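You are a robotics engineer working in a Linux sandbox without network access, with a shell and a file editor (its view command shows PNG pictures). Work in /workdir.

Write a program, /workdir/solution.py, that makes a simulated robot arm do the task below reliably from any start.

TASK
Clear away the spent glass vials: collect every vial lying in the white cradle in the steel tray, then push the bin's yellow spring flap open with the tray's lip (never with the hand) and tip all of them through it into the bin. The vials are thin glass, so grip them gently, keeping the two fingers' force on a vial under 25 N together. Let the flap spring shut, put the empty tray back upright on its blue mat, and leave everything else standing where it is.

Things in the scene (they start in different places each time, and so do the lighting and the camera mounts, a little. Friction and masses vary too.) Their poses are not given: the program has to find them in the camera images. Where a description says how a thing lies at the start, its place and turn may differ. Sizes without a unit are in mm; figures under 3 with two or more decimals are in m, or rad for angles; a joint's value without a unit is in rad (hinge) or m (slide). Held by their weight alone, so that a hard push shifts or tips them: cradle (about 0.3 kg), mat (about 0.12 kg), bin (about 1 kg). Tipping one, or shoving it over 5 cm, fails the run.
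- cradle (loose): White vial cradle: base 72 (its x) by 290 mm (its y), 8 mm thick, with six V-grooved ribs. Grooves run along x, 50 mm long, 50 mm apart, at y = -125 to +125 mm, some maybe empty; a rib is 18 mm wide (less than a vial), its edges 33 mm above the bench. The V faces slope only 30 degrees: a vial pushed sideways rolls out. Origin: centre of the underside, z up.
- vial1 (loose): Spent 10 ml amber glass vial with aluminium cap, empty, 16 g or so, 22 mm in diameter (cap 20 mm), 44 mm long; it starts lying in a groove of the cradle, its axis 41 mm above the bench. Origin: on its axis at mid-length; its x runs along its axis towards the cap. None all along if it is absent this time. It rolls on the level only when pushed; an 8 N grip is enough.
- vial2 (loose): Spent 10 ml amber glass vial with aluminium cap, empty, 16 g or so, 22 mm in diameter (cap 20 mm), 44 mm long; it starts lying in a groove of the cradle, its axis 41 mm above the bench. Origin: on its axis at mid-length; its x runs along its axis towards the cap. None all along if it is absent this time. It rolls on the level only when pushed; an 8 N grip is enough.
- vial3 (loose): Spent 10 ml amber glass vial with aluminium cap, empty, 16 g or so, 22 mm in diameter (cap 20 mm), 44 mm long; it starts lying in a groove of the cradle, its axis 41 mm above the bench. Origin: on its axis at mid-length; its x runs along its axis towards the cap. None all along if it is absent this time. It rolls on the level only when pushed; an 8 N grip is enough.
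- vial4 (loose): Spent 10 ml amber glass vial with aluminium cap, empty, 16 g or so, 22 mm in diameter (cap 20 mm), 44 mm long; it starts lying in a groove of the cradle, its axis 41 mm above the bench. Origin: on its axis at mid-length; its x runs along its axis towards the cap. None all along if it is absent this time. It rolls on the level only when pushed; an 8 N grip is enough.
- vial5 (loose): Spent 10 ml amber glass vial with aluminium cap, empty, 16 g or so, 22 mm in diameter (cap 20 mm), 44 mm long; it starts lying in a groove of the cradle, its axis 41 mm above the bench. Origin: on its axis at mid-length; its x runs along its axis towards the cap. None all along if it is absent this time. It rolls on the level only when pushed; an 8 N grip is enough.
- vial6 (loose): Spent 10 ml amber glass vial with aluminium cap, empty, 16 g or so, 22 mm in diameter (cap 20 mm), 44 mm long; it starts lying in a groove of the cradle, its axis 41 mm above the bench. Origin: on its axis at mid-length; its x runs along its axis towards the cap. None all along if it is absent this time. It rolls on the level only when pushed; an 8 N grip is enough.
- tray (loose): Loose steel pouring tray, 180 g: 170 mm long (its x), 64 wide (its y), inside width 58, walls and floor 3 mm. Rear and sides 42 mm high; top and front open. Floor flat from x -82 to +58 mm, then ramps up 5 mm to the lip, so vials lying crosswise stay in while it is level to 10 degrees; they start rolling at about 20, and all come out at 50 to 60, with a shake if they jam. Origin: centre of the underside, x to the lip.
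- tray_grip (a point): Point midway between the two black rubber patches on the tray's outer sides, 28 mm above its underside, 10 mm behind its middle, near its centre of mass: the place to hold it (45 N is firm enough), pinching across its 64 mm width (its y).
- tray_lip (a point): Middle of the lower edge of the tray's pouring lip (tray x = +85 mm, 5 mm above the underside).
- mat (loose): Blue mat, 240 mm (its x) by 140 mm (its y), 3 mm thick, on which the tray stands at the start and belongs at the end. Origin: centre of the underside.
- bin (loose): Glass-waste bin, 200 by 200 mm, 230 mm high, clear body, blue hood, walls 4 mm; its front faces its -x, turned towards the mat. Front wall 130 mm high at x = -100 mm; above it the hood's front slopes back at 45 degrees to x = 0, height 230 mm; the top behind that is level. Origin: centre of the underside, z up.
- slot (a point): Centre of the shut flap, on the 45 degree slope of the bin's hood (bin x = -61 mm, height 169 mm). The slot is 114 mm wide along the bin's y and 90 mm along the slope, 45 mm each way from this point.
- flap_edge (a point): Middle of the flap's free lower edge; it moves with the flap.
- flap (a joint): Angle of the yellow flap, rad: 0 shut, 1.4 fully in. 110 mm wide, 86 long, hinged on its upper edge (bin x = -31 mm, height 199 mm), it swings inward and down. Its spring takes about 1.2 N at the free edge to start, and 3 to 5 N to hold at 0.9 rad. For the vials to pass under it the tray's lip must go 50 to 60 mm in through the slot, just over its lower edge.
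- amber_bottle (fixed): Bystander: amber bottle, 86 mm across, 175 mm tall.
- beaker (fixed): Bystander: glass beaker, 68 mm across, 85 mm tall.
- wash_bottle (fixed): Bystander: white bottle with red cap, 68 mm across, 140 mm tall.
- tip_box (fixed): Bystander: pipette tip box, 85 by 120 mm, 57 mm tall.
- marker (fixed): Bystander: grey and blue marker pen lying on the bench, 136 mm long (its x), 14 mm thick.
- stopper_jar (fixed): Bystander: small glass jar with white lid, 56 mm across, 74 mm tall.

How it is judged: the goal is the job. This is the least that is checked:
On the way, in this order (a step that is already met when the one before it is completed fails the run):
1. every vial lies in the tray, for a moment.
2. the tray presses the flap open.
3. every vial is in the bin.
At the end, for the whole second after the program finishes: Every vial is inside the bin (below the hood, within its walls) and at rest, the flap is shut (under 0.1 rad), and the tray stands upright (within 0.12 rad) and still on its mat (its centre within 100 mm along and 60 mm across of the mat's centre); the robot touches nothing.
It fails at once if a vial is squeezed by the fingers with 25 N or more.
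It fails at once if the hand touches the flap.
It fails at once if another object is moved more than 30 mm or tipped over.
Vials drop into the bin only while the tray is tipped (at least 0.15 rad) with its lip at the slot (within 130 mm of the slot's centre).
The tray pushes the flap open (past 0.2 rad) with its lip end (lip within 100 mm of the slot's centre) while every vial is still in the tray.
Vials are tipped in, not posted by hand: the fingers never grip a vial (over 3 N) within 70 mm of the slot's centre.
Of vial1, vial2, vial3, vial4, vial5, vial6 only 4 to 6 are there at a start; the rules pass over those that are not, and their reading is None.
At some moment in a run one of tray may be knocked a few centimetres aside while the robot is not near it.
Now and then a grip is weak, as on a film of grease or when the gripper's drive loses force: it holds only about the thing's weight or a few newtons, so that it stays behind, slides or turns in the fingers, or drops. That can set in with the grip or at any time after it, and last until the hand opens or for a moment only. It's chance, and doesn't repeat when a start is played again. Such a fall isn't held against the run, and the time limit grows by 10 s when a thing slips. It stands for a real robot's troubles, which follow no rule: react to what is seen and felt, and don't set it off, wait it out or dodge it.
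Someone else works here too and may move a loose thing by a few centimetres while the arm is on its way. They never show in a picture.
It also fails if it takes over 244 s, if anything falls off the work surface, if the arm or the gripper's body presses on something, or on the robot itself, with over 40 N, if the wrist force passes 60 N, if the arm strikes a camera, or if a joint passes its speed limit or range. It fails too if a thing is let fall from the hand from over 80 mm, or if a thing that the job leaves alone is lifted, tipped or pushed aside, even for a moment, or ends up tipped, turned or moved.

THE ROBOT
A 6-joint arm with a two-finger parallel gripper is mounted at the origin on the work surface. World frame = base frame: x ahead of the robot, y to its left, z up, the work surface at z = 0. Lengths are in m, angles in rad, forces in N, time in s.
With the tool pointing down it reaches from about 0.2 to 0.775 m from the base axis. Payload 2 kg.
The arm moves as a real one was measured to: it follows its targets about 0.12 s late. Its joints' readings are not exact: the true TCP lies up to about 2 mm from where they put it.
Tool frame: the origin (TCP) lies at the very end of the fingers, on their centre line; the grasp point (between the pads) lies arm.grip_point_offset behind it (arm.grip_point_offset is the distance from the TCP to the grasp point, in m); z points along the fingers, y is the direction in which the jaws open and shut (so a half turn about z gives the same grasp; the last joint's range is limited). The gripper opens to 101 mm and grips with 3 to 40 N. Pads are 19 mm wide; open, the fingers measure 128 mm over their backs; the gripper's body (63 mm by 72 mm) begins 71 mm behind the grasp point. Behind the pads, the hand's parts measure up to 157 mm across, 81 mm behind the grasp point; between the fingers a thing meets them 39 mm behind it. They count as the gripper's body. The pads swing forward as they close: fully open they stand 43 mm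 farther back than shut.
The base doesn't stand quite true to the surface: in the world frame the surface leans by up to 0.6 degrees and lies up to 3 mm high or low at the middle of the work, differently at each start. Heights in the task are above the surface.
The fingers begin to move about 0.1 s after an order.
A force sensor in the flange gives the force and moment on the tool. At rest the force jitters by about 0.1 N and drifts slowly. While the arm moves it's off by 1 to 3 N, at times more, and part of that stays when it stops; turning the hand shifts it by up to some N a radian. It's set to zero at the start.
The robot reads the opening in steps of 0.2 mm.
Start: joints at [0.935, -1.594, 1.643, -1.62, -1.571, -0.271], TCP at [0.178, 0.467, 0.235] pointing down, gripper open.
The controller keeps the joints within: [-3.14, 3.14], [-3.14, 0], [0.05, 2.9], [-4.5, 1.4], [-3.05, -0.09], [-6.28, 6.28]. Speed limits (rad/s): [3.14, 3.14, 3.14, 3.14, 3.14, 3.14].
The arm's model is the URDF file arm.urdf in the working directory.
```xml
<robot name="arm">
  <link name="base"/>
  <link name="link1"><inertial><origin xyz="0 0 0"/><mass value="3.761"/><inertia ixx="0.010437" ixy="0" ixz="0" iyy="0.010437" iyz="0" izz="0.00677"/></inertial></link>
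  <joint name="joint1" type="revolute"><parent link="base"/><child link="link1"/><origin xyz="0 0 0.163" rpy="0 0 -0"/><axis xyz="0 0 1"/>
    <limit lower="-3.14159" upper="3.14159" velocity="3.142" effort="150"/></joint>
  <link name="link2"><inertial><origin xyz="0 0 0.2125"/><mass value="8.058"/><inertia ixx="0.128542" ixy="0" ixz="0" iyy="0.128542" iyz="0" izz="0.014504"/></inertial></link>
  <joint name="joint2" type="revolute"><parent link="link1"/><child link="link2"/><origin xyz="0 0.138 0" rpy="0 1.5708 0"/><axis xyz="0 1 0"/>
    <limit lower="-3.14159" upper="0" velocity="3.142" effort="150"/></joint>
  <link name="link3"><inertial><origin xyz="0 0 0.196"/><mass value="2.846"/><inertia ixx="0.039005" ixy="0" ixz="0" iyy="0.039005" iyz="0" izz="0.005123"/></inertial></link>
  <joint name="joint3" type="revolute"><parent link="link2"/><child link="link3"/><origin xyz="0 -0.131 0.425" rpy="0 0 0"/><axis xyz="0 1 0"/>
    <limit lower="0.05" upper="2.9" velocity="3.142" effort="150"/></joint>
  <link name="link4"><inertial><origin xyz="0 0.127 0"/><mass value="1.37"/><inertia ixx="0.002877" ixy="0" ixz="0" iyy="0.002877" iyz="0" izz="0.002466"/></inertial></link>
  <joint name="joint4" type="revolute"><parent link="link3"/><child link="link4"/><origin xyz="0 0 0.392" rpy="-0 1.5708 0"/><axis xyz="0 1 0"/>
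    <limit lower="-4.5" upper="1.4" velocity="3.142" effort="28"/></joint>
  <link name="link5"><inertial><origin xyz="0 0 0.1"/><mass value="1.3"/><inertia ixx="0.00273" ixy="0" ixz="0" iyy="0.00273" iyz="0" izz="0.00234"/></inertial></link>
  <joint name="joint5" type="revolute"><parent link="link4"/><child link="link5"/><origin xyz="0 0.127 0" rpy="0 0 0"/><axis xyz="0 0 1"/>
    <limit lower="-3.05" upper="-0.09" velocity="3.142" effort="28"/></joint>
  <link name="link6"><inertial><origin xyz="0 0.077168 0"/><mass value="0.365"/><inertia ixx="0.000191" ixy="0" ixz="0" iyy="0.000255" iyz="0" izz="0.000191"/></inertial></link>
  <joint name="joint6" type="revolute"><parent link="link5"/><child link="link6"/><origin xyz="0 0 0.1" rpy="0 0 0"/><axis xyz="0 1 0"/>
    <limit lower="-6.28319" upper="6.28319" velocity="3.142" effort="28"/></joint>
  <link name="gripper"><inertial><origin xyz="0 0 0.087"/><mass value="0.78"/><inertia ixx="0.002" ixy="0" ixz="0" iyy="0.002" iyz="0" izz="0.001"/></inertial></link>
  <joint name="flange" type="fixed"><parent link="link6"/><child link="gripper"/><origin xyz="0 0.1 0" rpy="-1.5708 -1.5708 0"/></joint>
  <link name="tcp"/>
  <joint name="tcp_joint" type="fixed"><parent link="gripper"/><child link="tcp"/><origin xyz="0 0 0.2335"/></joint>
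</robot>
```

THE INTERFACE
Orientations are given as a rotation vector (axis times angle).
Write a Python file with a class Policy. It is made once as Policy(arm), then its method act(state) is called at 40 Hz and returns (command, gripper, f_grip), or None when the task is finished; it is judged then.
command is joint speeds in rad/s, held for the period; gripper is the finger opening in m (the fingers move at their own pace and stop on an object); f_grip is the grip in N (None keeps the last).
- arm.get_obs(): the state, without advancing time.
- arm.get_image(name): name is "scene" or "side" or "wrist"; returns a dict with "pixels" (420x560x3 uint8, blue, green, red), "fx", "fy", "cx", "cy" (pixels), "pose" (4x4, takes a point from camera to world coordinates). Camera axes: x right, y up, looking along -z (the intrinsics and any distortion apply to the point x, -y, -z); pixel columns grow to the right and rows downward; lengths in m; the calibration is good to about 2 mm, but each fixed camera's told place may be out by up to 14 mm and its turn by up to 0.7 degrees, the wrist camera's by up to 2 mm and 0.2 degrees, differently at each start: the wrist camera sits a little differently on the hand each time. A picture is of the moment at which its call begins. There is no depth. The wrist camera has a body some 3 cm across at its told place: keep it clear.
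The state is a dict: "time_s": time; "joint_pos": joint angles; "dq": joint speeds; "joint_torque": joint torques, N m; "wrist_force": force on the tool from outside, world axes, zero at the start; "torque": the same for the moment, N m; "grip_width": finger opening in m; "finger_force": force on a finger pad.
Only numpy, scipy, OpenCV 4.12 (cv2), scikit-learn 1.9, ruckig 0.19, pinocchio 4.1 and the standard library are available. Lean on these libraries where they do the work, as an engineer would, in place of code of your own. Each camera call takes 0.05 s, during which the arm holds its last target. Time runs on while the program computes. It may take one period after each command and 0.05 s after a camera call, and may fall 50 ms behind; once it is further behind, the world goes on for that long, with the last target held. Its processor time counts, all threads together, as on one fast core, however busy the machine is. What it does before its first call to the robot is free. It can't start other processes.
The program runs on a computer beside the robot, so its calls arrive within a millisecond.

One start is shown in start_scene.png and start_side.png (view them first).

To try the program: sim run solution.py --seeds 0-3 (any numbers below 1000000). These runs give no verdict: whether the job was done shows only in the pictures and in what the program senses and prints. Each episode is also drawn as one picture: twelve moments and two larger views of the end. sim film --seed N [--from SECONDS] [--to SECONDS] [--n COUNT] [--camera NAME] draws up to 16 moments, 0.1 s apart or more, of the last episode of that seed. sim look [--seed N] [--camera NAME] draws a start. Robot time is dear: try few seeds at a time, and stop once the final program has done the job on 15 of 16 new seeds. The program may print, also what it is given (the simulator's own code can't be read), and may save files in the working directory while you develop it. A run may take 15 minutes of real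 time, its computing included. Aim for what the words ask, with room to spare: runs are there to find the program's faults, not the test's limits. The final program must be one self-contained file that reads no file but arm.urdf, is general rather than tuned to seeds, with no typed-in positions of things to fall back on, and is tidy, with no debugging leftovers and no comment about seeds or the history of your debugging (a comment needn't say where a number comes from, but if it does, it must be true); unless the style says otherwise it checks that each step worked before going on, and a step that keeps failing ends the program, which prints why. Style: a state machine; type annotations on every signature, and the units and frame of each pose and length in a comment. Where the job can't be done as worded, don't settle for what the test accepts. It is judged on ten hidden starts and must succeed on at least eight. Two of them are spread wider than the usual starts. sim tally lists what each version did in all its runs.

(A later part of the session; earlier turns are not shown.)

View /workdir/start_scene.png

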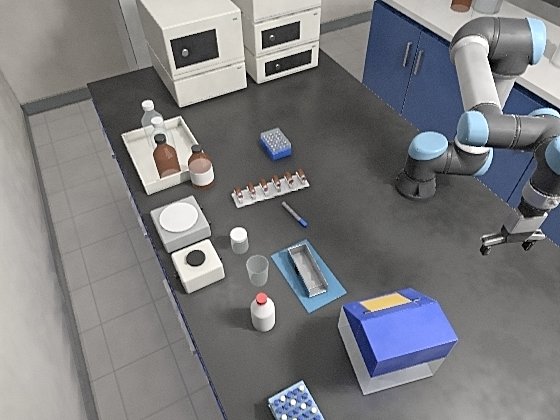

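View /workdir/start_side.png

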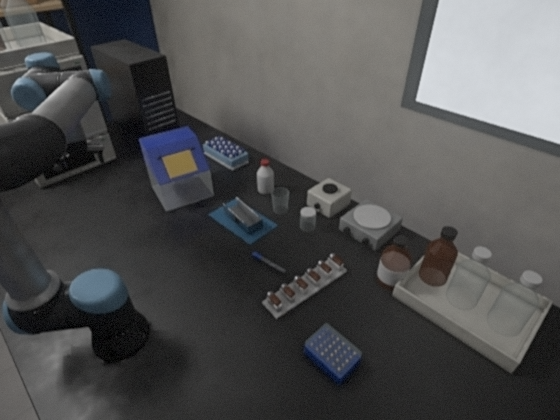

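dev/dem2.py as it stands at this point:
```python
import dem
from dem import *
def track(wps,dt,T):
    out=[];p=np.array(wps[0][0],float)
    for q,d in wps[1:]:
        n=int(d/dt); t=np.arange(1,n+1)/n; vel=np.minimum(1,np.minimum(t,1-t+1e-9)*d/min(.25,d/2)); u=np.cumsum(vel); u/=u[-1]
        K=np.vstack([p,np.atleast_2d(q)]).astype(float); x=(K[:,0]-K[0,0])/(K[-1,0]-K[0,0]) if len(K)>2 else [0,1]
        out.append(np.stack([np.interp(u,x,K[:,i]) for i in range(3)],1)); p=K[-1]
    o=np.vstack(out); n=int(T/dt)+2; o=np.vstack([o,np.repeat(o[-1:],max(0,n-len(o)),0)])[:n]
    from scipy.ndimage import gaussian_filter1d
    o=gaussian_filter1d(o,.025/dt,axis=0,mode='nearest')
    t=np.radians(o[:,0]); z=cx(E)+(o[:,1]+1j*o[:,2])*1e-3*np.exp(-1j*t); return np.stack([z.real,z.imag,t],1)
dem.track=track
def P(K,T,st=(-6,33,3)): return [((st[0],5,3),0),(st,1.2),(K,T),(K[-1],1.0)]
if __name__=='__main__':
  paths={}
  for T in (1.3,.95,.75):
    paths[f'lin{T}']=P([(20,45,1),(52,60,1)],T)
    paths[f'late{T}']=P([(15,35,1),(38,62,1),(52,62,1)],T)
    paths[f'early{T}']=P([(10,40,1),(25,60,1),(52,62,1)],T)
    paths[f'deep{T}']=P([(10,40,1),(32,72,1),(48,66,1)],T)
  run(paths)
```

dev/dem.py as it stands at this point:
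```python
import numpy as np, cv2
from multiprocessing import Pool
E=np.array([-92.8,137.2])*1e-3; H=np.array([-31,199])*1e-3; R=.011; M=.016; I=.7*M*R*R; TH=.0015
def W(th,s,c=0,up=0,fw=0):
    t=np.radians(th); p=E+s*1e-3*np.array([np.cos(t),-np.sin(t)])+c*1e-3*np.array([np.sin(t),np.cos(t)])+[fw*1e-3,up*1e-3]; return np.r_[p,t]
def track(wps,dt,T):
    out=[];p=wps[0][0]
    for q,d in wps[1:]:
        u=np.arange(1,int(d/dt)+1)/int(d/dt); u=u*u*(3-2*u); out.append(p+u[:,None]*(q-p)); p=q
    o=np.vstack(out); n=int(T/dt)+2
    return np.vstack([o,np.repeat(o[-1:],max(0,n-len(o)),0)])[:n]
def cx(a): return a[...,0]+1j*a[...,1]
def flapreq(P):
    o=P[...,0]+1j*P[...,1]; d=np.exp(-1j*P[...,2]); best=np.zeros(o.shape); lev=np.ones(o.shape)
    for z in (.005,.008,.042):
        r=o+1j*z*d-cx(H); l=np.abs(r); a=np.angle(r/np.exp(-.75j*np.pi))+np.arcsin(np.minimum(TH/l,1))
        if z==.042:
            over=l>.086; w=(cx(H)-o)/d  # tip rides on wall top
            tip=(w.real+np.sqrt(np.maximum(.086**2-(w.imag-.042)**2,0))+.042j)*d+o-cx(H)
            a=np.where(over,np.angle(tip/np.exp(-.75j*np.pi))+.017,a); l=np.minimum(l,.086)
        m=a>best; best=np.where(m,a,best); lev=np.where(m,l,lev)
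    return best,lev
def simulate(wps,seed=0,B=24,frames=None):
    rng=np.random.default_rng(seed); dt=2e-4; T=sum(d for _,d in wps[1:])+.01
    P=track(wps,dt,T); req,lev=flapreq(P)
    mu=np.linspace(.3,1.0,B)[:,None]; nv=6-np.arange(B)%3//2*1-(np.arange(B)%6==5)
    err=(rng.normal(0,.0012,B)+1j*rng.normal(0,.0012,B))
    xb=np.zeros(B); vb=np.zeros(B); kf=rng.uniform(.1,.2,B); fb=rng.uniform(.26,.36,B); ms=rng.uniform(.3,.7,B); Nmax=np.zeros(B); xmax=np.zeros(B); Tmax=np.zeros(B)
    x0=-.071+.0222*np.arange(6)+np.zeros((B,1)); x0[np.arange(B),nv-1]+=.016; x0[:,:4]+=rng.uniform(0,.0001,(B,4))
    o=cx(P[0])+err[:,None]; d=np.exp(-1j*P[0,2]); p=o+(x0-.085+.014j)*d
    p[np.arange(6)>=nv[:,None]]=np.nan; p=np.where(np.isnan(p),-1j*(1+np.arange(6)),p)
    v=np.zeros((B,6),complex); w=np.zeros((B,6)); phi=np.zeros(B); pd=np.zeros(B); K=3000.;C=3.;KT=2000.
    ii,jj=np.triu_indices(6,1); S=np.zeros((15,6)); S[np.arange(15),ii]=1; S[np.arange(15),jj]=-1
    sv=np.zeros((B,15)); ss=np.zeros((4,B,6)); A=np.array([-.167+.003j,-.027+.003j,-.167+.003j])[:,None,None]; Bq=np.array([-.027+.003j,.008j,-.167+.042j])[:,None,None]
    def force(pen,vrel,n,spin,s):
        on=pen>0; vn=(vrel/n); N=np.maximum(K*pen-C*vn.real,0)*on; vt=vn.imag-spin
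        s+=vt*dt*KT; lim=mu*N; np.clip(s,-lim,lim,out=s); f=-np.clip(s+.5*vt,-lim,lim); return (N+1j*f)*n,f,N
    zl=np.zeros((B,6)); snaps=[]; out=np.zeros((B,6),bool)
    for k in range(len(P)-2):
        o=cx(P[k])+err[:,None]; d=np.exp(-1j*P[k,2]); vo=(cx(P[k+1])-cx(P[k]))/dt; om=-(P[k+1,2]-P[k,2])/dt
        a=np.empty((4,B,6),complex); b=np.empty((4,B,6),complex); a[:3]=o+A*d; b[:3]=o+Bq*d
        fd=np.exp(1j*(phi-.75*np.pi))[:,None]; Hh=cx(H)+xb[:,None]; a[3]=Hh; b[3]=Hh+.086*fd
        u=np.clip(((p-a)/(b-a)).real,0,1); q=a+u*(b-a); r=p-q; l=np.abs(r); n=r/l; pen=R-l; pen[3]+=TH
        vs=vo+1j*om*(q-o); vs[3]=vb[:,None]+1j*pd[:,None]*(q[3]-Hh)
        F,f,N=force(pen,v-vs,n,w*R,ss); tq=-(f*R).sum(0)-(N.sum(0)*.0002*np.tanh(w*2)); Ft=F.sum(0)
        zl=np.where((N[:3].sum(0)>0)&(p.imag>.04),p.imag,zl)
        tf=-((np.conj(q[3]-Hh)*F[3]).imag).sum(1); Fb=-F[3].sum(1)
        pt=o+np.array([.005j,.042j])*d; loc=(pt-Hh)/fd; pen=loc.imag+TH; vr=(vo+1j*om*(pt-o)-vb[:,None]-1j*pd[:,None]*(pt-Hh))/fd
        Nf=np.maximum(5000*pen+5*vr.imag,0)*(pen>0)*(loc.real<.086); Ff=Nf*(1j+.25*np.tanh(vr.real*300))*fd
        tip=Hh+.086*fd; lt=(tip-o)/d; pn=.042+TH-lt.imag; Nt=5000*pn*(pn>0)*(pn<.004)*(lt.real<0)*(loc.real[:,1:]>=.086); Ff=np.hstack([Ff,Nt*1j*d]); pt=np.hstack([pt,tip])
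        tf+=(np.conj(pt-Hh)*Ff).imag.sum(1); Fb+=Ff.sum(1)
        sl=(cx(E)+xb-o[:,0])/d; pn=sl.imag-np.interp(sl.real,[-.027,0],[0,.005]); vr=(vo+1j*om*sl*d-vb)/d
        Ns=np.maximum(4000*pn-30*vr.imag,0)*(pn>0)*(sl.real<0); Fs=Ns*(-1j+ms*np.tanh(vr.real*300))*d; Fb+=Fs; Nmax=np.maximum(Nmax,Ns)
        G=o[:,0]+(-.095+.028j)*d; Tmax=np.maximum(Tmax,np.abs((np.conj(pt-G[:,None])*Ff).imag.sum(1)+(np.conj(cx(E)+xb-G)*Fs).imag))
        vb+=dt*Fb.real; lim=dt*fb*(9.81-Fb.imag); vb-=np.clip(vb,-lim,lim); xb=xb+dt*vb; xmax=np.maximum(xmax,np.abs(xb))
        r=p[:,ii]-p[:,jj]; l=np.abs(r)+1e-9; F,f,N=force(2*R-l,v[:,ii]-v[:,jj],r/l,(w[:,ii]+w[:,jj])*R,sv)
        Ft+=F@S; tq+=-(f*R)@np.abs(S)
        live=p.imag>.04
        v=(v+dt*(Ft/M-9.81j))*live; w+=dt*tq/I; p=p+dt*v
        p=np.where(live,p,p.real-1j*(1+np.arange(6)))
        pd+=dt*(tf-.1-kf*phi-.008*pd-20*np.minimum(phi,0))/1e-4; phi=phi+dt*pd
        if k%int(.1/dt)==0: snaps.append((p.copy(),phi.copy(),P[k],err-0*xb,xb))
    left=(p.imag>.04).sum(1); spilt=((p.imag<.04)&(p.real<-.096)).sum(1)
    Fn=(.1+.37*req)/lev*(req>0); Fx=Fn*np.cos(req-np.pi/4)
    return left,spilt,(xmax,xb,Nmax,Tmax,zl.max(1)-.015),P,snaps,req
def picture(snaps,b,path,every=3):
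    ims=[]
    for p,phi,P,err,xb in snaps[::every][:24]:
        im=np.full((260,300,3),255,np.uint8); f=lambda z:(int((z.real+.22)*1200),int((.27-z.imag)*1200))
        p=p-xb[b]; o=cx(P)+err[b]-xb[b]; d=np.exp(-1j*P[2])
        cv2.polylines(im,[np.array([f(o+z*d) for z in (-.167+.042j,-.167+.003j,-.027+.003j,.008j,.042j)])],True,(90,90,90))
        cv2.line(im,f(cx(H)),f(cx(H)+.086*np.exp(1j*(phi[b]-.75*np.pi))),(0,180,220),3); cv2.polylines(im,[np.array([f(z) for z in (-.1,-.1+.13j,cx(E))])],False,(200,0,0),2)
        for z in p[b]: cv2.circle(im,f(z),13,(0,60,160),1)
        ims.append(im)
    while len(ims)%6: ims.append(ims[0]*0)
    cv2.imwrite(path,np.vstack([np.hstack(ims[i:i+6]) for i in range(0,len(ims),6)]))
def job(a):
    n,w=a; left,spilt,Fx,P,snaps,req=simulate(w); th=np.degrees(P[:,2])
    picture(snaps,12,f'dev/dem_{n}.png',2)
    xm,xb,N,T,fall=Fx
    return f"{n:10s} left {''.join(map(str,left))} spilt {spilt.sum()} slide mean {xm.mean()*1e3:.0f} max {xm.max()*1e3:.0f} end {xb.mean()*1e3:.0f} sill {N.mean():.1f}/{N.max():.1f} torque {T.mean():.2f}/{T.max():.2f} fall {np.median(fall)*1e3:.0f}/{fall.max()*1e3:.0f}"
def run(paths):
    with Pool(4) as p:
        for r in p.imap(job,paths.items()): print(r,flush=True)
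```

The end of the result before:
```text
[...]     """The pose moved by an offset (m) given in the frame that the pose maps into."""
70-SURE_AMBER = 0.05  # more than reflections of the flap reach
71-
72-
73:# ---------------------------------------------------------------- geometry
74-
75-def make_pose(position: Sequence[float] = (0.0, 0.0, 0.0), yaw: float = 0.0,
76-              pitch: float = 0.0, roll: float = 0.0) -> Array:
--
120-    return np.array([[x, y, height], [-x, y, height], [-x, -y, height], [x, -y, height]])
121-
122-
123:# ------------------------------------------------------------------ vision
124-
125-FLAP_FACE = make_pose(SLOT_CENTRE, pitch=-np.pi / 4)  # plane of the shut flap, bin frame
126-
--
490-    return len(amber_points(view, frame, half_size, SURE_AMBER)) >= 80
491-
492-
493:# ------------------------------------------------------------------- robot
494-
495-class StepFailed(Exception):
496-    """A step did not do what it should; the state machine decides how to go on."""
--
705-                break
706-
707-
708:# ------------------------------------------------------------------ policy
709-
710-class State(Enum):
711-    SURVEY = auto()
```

```bash
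cd /workdir && sim run solution.py --seeds 200-203
```

```text
seed 200: ran (125.85 s, 1.55 s of it while the program computed)
  peaks (forces smoothed over 0.04 s; joint_speed as a share of its limit): {'wrist_N': 5.83, 'joint_speed': 0.72}
  printed:
    [  6.1 s] 5 vials loose, 0 in the tray, 0 poured
    [ 12.8 s] PICK_VIAL failed: the grip has gone weak
    [ 20.3 s] 5 vials loose, 0 in the tray, 0 poured
    [ 95.3 s] 0 vials loose, 5 in the tray, 0 poured
    [122.5 s] 0 vials loose, 0 in the tray, 5 poured
    [124.5 s] finished: all 5 vials poured, the flap is shut, the tray is on its mat
seed 201: ran (107.4 s, 1.25 s of it while the program computed)
  peaks (forces smoothed over 0.04 s; joint_speed as a share of its limit): {'wrist_N': 11.06, 'joint_speed': 0.75}; upsets: ['tray knocked at 36.7 s']
  printed:
    [  5.8 s] 5 vials loose, 0 in the tray, 0 poured
    [ 75.4 s] 0 vials loose, 5 in the tray, 0 poured
    [103.6 s] 0 vials loose, 0 in the tray, 5 poured
    [106.0 s] finished: all 5 vials poured, the flap is shut, the tray is on its mat
seed 202: ran (126.07 s, 1.2 s of it while the program computed)
  peaks (forces smoothed over 0.04 s; joint_speed as a share of its limit): {'wrist_N': 12.54, 'joint_speed': 0.72}; upsets: ['tray knocked at 19.6 s']
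  printed:
    [  6.0 s] 6 vials loose, 0 in the tray, 0 poured
    [ 90.8 s] 0 vials loose, 6 in the tray, 0 poured
    [122.4 s] 0 vials loose, 0 in the tray, 6 poured
    [124.7 s] finished: all 6 vials poured, the flap is shut, the tray is on its mat
seed 203: ran (94.52 s, 1.35 s of it while the program computed)
  peaks (forces smoothed over 0.04 s; joint_speed as a share of its limit): {'wrist_N': 9.2, 'joint_speed': 0.75}; upsets: ['tray knocked at 22.2 s']
  printed:
    [  5.8 s] 4 vials loose, 0 in the tray, 0 poured
    [ 63.2 s] 0 vials loose, 4 in the tray, 0 poured
    [ 90.9 s] 0 vials loose, 0 in the tray, 4 poured
    [ 93.1 s] finished: all 4 vials poured, the flap is shut, the tray is on its mat
seed 200 drawn, picture: /workdir/pics/film_43_200.png
seed 201 drawn, picture: /workdir/pics/film_43_201.png
seed 202 drawn, picture: /workdir/pics/film_43_202.png
seed 203 drawn, picture: /workdir/pics/film_43_203.png
4 run
```

```bash
cd /workdir && cat > dev/ends.py <<'E'
import sys,glob,cv2,numpy as np
o=[]
for s in sys.argv[1:]:
    im=cv2.imread(sorted(glob.glob(f'pics/film_*_{s}.png'))[-1])
    o.append(np.hstack([cv2.resize(im[:225,:300],(600,450),interpolation=cv2.INTER_CUBIC),im[675:1125]]))
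    cv2.putText(o[-1],s,(10,440),0,1,(0,255,255),2)
cv2.imwrite('m.png',np.vstack(o))
E
python3 dev/ends.py 200 201 202 203; sim tally | tail -4
```

View /workdir/m.png

```text
version 15, dev/dbgc.py: 1 runs, on seeds 6; peak wrist force 27 N, highest fall 89 mm, largest shift of a thing to be left alone 0 mm
version 16, dev/dbgd.py: 1 runs, on seeds 10; peak wrist force 10 N, highest fall 102 mm, largest shift of a thing to be left alone 0 mm
version 17, dev/dbge.py: 2 runs, on seeds 2,10; peak wrist force 11 N, highest fall 94 mm, largest shift of a thing to be left alone 0 mm
version 18, solution.py as it stands: 4 runs, on seeds 200-203; peak wrist force 12 N, highest fall 108 mm, largest shift of a thing to be left alone 0 mm
```

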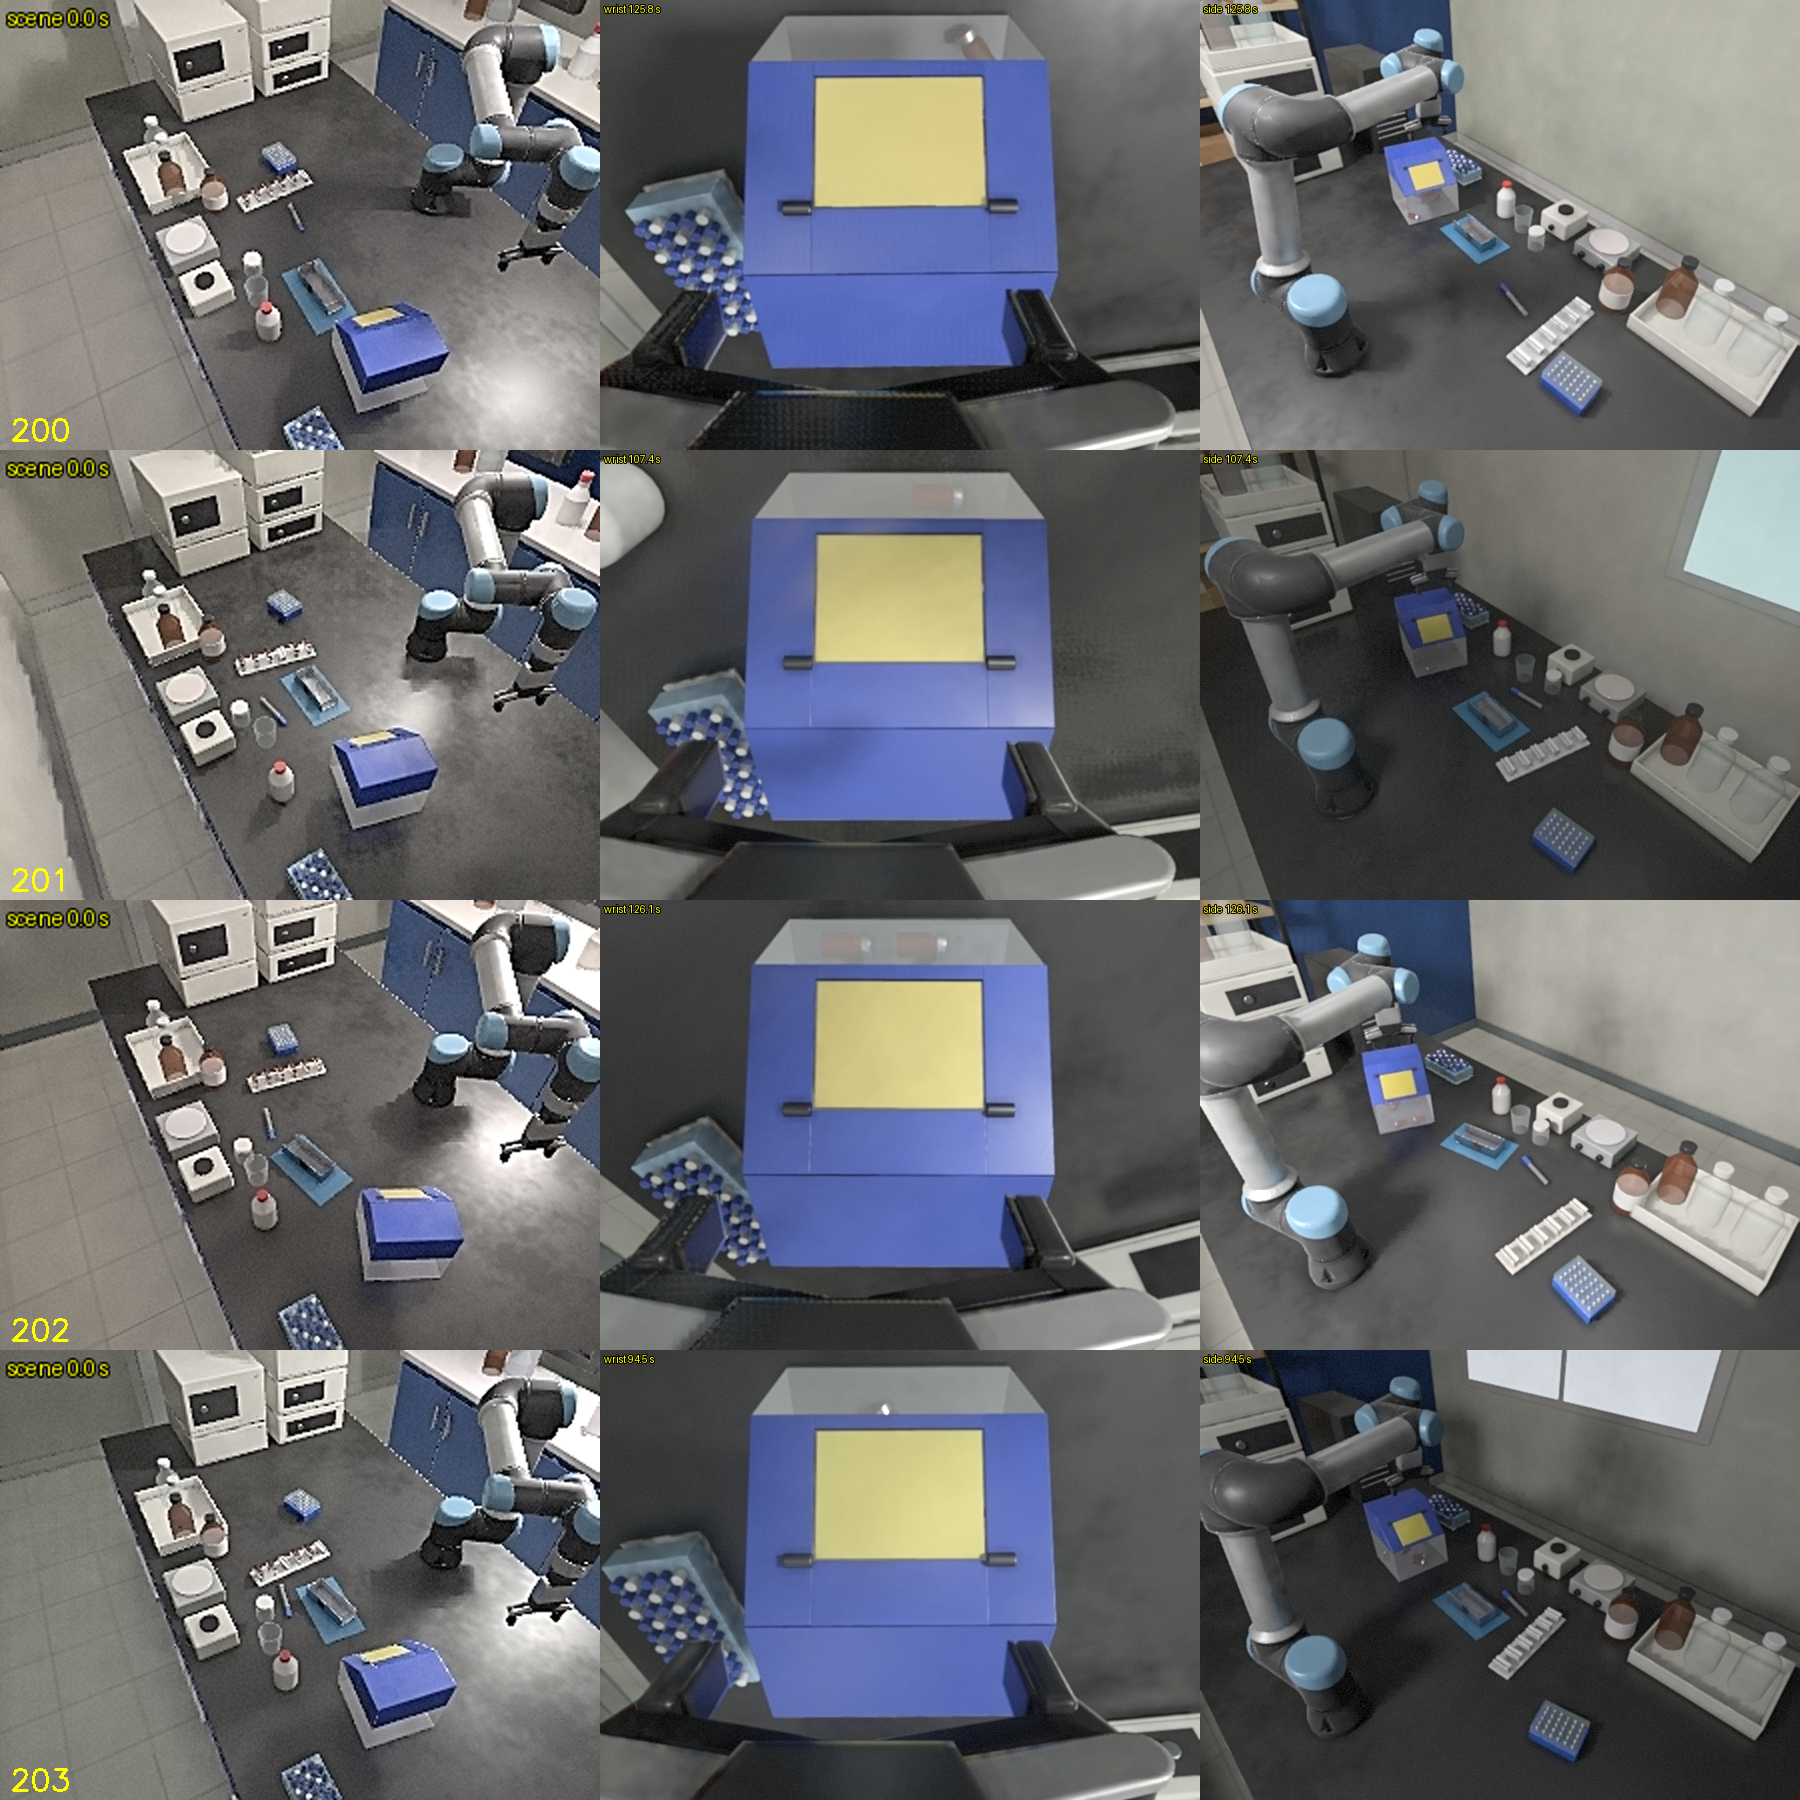

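```bash
cd /workdir && sim tally | tail -9; sim run solution.py --seeds 204-207; python3 dev/ends.py 204 205 206 207
```

View /workdir/m.png

```text
version 10, dev/dbgA.py: 1 runs, on seeds 2; peak wrist force 14 N, highest fall 4 mm, largest shift of a thing to be left alone 0 mm
version 11, dev/dbgB.py: 1 runs, on seeds 2; peak wrist force 43 N, highest fall 0 mm, largest shift of a thing to be left alone 0 mm
version 12, dev/dbg1.py: 1 runs, on seeds 8; peak wrist force 13 N, highest fall 99 mm, largest shift of a thing to be left alone 0 mm
version 13, dev/dbga.py: 1 runs, on seeds 3; peak wrist force 9 N, highest fall 118 mm, largest shift of a thing to be left alone 0 mm
version 14, dev/dbgb.py: 1 runs, on seeds 5; peak wrist force 11 N, highest fall 100 mm, largest shift of a thing to be left alone 0 mm
version 15, dev/dbgc.py: 1 runs, on seeds 6; peak wrist force 27 N, highest fall 89 mm, largest shift of a thing to be left alone 0 mm
version 16, dev/dbgd.py: 1 runs, on seeds 10; peak wrist force 10 N, highest fall 102 mm, largest shift of a thing to be left alone 0 mm
version 17, dev/dbge.py: 2 runs, on seeds 2,10; peak wrist force 11 N, highest fall 94 mm, largest shift of a thing to be left alone 0 mm
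version 18, solution.py as it stands: 4 runs, on seeds 200-203; peak wrist force 12 N, highest fall 108 mm, largest shift of a thing to be left alone 0 mm
seed 204: ran (117.44 s, 1.47 s of it while the program computed)
  peaks (forces smoothed over 0.04 s; joint_speed as a share of its limit): {'wrist_N': 11.28, 'joint_speed': 0.68}; upsets: ['tray knocked at 47.6 s']
  printed:
    [  5.9 s] 4 vials loose, 0 in the tray, 0 poured
    [ 64.6 s] 0 vials loose, 4 in the tray, 0 poured
    [ 87.2 s] 0 vials loose, 4 in the tray, 0 poured
    [113.9 s] 0 vials loose, 0 in the tray, 4 poured
    [116.0 s] finished: all 4 vials poured, the flap is shut, the tray is on its mat
seed 205: ran (94.38 s, 1.18 s of it while the program computed)
  peaks (forces smoothed over 0.04 s; joint_speed as a share of its limit): {'wrist_N': 11.63, 'joint_speed': 0.74}; upsets: ['tray knocked at 45.7 s', 'bin was moved 21 mm at 53.8 s']
  printed:
    [  5.8 s] 4 vials loose, 0 in the tray, 0 poured
    [ 64.3 s] 0 vials loose, 4 in the tray, 0 poured
    [ 90.9 s] 0 vials loose, 0 in the tray, 4 poured
    [ 93.0 s] finished: all 4 vials poured, the flap is shut, the tray is on its mat
seed 206: ran (124.34 s, 1.24 s of it while the program computed)
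  peaks (forces smoothed over 0.04 s; joint_speed as a share of its limit): {'wrist_N': 12.02, 'joint_speed': 0.72}; upsets: ['tray knocked at 49.2 s']
  printed:
    [  5.7 s] 6 vials loose, 0 in the tray, 0 poured
    [ 89.4 s] 0 vials loose, 6 in the tray, 0 poured
    [120.6 s] 0 vials loose, 0 in the tray, 6 poured
    [122.9 s] finished: all 6 vials poured, the flap is shut, the tray is on its mat
seed 207: ran (128.97 s, 1.39 s of it while the program computed)
  peaks (forces smoothed over 0.04 s; joint_speed as a share of its limit): {'wrist_N': 11.0, 'joint_speed': 0.7}; upsets: ['tray knocked at 7.1 s', 'bin was moved 16 mm at 107.1 s']
  printed:
    [  5.8 s] 5 vials loose, 0 in the tray, 0 poured
    [ 11.9 s] PICK_VIAL failed: the grip has gone weak
    [ 18.8 s] 7 vials loose, 0 in the tray, 0 poured
    [ 97.5 s] 0 vials loose, 5 in the tray, 0 poured
    [125.3 s] 0 vials loose, 0 in the tray, 5 poured
    [127.6 s] finished: all 5 vials poured, the flap is shut, the tray is on its mat
seed 204 drawn, picture: /workdir/pics/film_47_204.png
seed 205 drawn, picture: /workdir/pics/film_47_205.png
seed 206 drawn, picture: /workdir/pics/film_47_206.png
seed 207 drawn, picture: /workdir/pics/film_47_207.png
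4 run
```

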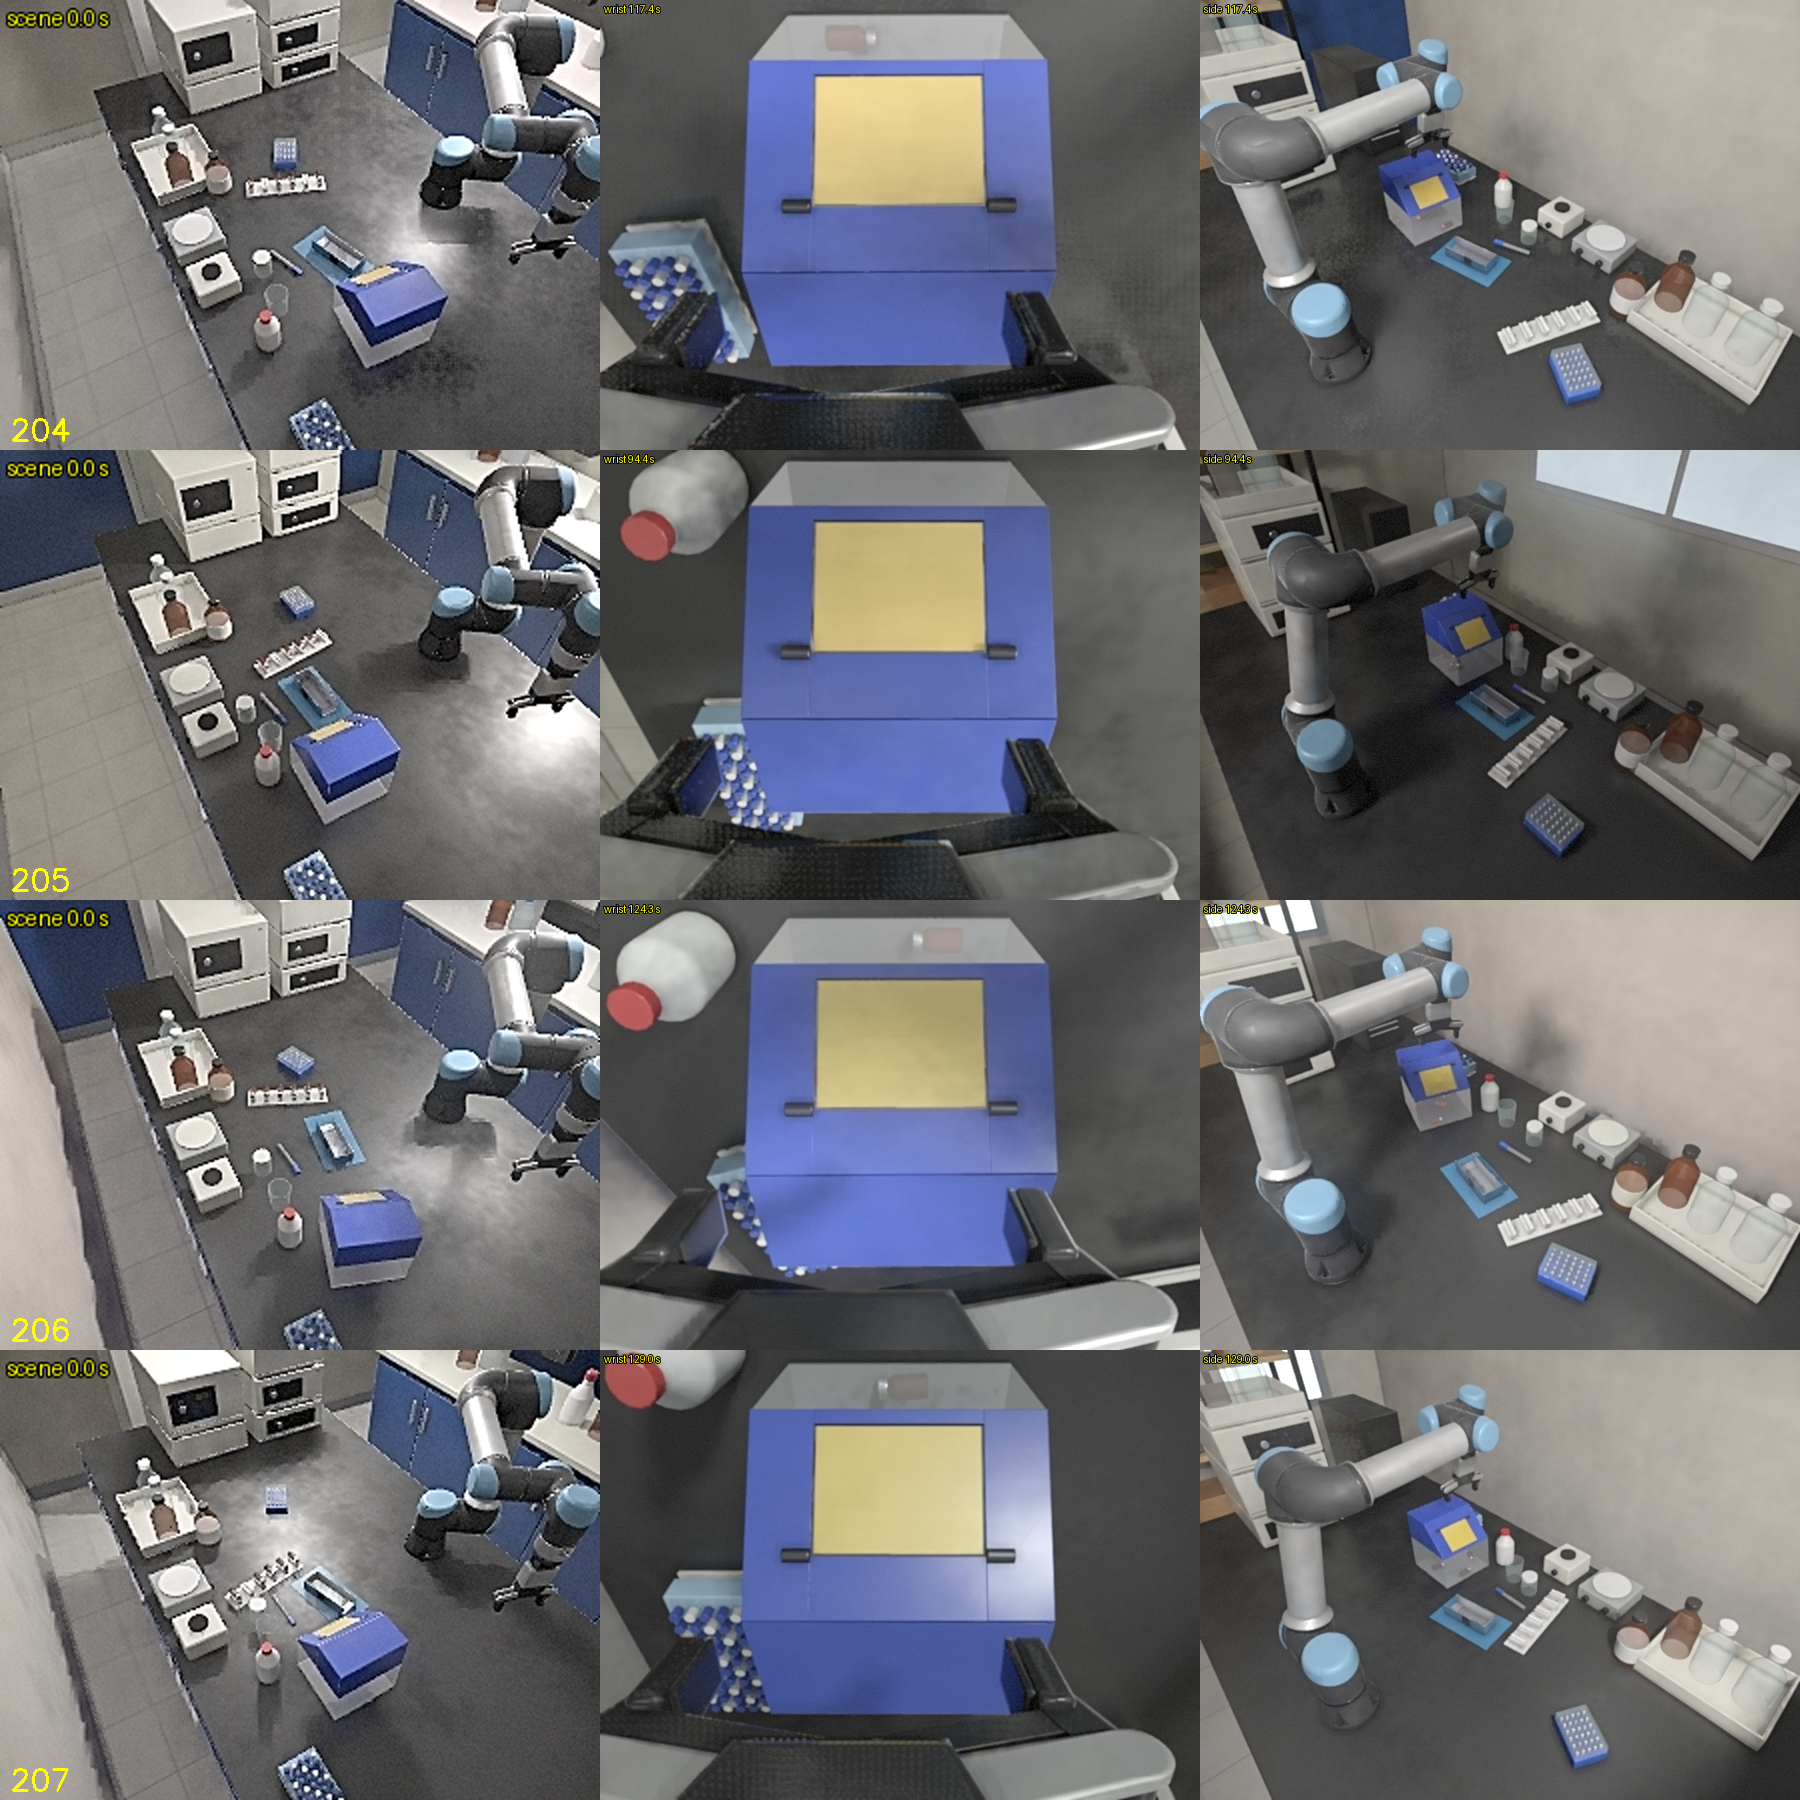

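```bash
cd /workdir && cat > dev/inj5.py <<'E'
_sv=Policy.survey
def _s(self):
    yield from _sv(self); yield from self.robot.move(hand_pose((.45,-.2,.25),0.)); yield from _sv(self)
    for b in self.loose: print(b.place,round(b.width,4),round(b.length,4),b.is_lying_vial,b.view.project(b.place),b.view.origin)
    return State.DONE
Policy.survey=_s
E
cat dev/dbg.py dev/inj5.py > dev/dbgf.py; sim film --seed 207 --from 18.5 --to 93 --n 16 --camera wrist; sim run dev/dbgf.py --seeds 207
```

```text
picture: /workdir/pics/part_9_207.png
seed 207: ran (14.32 s, 0.45 s of it while the program computed)
  peaks (forces smoothed over 0.04 s; joint_speed as a share of its limit): {'wrist_N': 2.0, 'joint_speed': 0.37}; upsets: ['tray knocked at 7.1 s']
  printed:
    [  5.9 s] 5 vials loose, 0 in the tray, 0 poured
    [ 12.8 s] 8 vials loose, 0 in the tray, 0 poured
    [ 0.7198 -0.1154  0.041 ] 0.0232 0.036 True [339.1427  43.3321] [ 0.4201 -0.0135  0.6461]
    [ 0.7115 -0.0861  0.041 ] 0.0104 0.0181 False [550.0121 138.0716] [0.3706 0.1983 0.6462]
    [ 0.6199 -0.1365  0.041 ] 0.0191 0.0338 True [353.9021 107.4217] [ 0.4201 -0.0135  0.6461]
    [ 0.6133 -0.1073  0.041 ] 0.0104 0.0138 False [532.4753 201.5216] [0.3706 0.1983 0.6462]
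    [ 0.5717 -0.1515  0.041 ] 0.0194 0.0376 True [364.3308 138.8905] [ 0.4201 -0.0135  0.6461]
    [ 0.5641 -0.1209  0.041 ] 0.0103 0.0121 False [525.3849 234.915 ] [0.3706 0.1983 0.6462]
    [ 0.5218 -0.1587  0.041 ] 0.02 0.0365 True [369.6699 171.8182] [ 0.4201 -0.0135  0.6461]
    [ 0.4728 -0.1656  0.041 ] 0.0202 0.0338 True [200.5346 191.3696] [ 0.3571 -0.2217  0.6461]
    saved 2500a
seed 207 drawn, picture: /workdir/pics/film_48_207.png
1 run
```

```bash
cd /workdir/dev && python3 - <<'E'
s=open('dem.py').read()
s=s.replace("zl=np.zeros((B,6)); snaps","zl=np.zeros((B,6)); vz=np.zeros((B,6)); snaps")
s=s.replace("        live=p.imag>.04\n","        live=p.imag>.04; vz=np.where(live,np.sqrt(v.imag**2+19.62*np.maximum(p.imag-.015,0)),vz)\n")
s=s.replace("zl.max(1)-.015)","np.where(p.imag>.04,0,vz))")
s=s.replace("""fall {np.median(fall)*1e3:.0f}/{fall.max()*1e3:.0f}\"""","""vz {np.percentile(fall.max(1),[10,50,90,100]).round(2)} by vial {np.median(fall[:,:5],0).round(2)}\"""")
s=s.replace("    picture(snaps,12,f'dev/dem_{n}.png',2)\n","")
s=s.replace("{''.join(map(str,left))}","{(left>0).sum():2d}")
open('dem.py','w').write(s)
E
rm -f dem_*.png; cat > dem5.py <<'E'
from dem2 import *
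def P(st,*segs): return [((st[0],min(5,st[1]),3),0),(st,.5),*segs]
if __name__=='__main__':
  paths={}
  H=lambda k,t=.8:(k,t)
  paths['now']=P((-6,35,3),([(20,30,2),(41,60,2),(52,60,3)],.8),H((52,60,3)))
  for th,d in ((30,80),(35,70),(35,80),(40,70),(40,80),(45,75),(35,90)):
    for T in (.65,.9):
      paths[f'{th}_{d}_{T}']=P((-6,35,3),([(15,33,2),(th,d,2)],T),H((th,d,2),1.2))
  paths['slow']=P((-6,35,3),([(15,33,2),(45,75,2)],2.),H((45,75,2),.8))
  run(paths)
E
cd .. && time python3 dev/dem5.py
```

```text
now        left  0 spilt 0 slide mean 6 max 10 end 6 sill 8.0/16.4 torque 0.25/0.45 vz [1.45 1.52 1.56 1.59] by vial [1.48 1.45 1.46 1.46 1.45]
30_80_0.65 left  3 spilt 0 slide mean 14 max 22 end 14 sill 19.2/34.9 torque 0.44/1.05 vz [1.38 1.45 1.52 1.55] by vial [1.4  1.41 1.4  1.41 1.42]
30_80_0.9  left  9 spilt 0 slide mean 14 max 22 end 14 sill 19.7/35.5 torque 0.47/1.03 vz [0.   1.44 1.47 1.51] by vial [1.39 1.41 1.41 1.4  0.68]
35_70_0.65 left  1 spilt 0 slide mean 10 max 15 end 10 sill 14.7/26.2 torque 0.40/0.79 vz [1.4  1.44 1.54 1.58] by vial [1.4  1.42 1.41 1.42 1.42]
35_70_0.9  left  9 spilt 0 slide mean 10 max 15 end 10 sill 14.8/26.0 torque 0.40/0.79 vz [0.   1.45 1.48 1.49] by vial [1.39 1.43 1.42 1.41 0.69]
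35_80_0.65 left  0 spilt 0 slide mean 12 max 17 end 11 sill 17.8/31.0 torque 0.34/0.66 vz [1.42 1.44 1.49 1.53] by vial [1.41 1.4  1.41 1.41 1.41]
35_80_0.9  left  8 spilt 0 slide mean 12 max 18 end 12 sill 18.9/33.4 torque 0.41/0.85 vz [0.   1.39 1.43 1.55] by vial [1.38 1.38 1.38 1.38 0.69]
40_70_0.65 left  0 spilt 0 slide mean 9 max 13 end 9 sill 14.0/24.4 torque 0.33/0.59 vz [1.47 1.49 1.56 1.58] by vial [1.42 1.41 1.43 1.43 1.43]
40_70_0.9  left  6 spilt 0 slide mean 9 max 13 end 9 sill 14.7/25.1 torque 0.34/0.63 vz [0.   1.41 1.44 1.53] by vial [1.4  1.4  1.39 1.39 1.4 ]
40_80_0.65 left  0 spilt 0 slide mean 10 max 14 end 10 sill 17.0/28.6 torque 0.30/0.54 vz [1.44 1.45 1.46 1.46] by vial [1.45 1.41 1.4  1.4  1.4 ]
40_80_0.9  left  5 spilt 0 slide mean 11 max 16 end 10 sill 18.5/31.7 torque 0.37/0.74 vz [0.   1.41 1.44 1.56] by vial [1.36 1.35 1.35 1.36 1.37]
45_75_0.65 left  0 spilt 0 slide mean 8 max 12 end 8 sill 15.0/25.3 torque 0.35/0.73 vz [1.46 1.47 1.49 1.49] by vial [1.47 1.46 1.42 1.42 1.42]
45_75_0.9  left  4 spilt 0 slide mean 9 max 13 end 8 sill 16.5/27.7 torque 0.39/0.73 vz [0.   1.42 1.46 1.58] by vial [1.37 1.36 1.36 1.37 1.38]
35_90_0.65 left  0 spilt 0 slide mean 13 max 19 end 13 sill 20.6/35.3 torque 0.32/0.61 vz [1.39 1.4  1.45 1.51] by vial [1.36 1.36 1.37 1.37 1.38]
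35_90_0.9  left  5 spilt 0 slide mean 14 max 21 end 13 sill 22.4/40.5 torque 0.42/0.95 vz [0.   1.41 1.47 1.51] by vial [1.35 1.34 1.34 1.35 1.37]
slow       left 16 spilt 0 slide mean 8 max 12 end 7 sill 13.7/22.5 torque 0.33/0.73 vz [0.   0.   1.42 1.43] by vial [0. 0. 0. 0. 0.]

real	0m53.996s
user	3m2.538s
sys	0m0.437s
```

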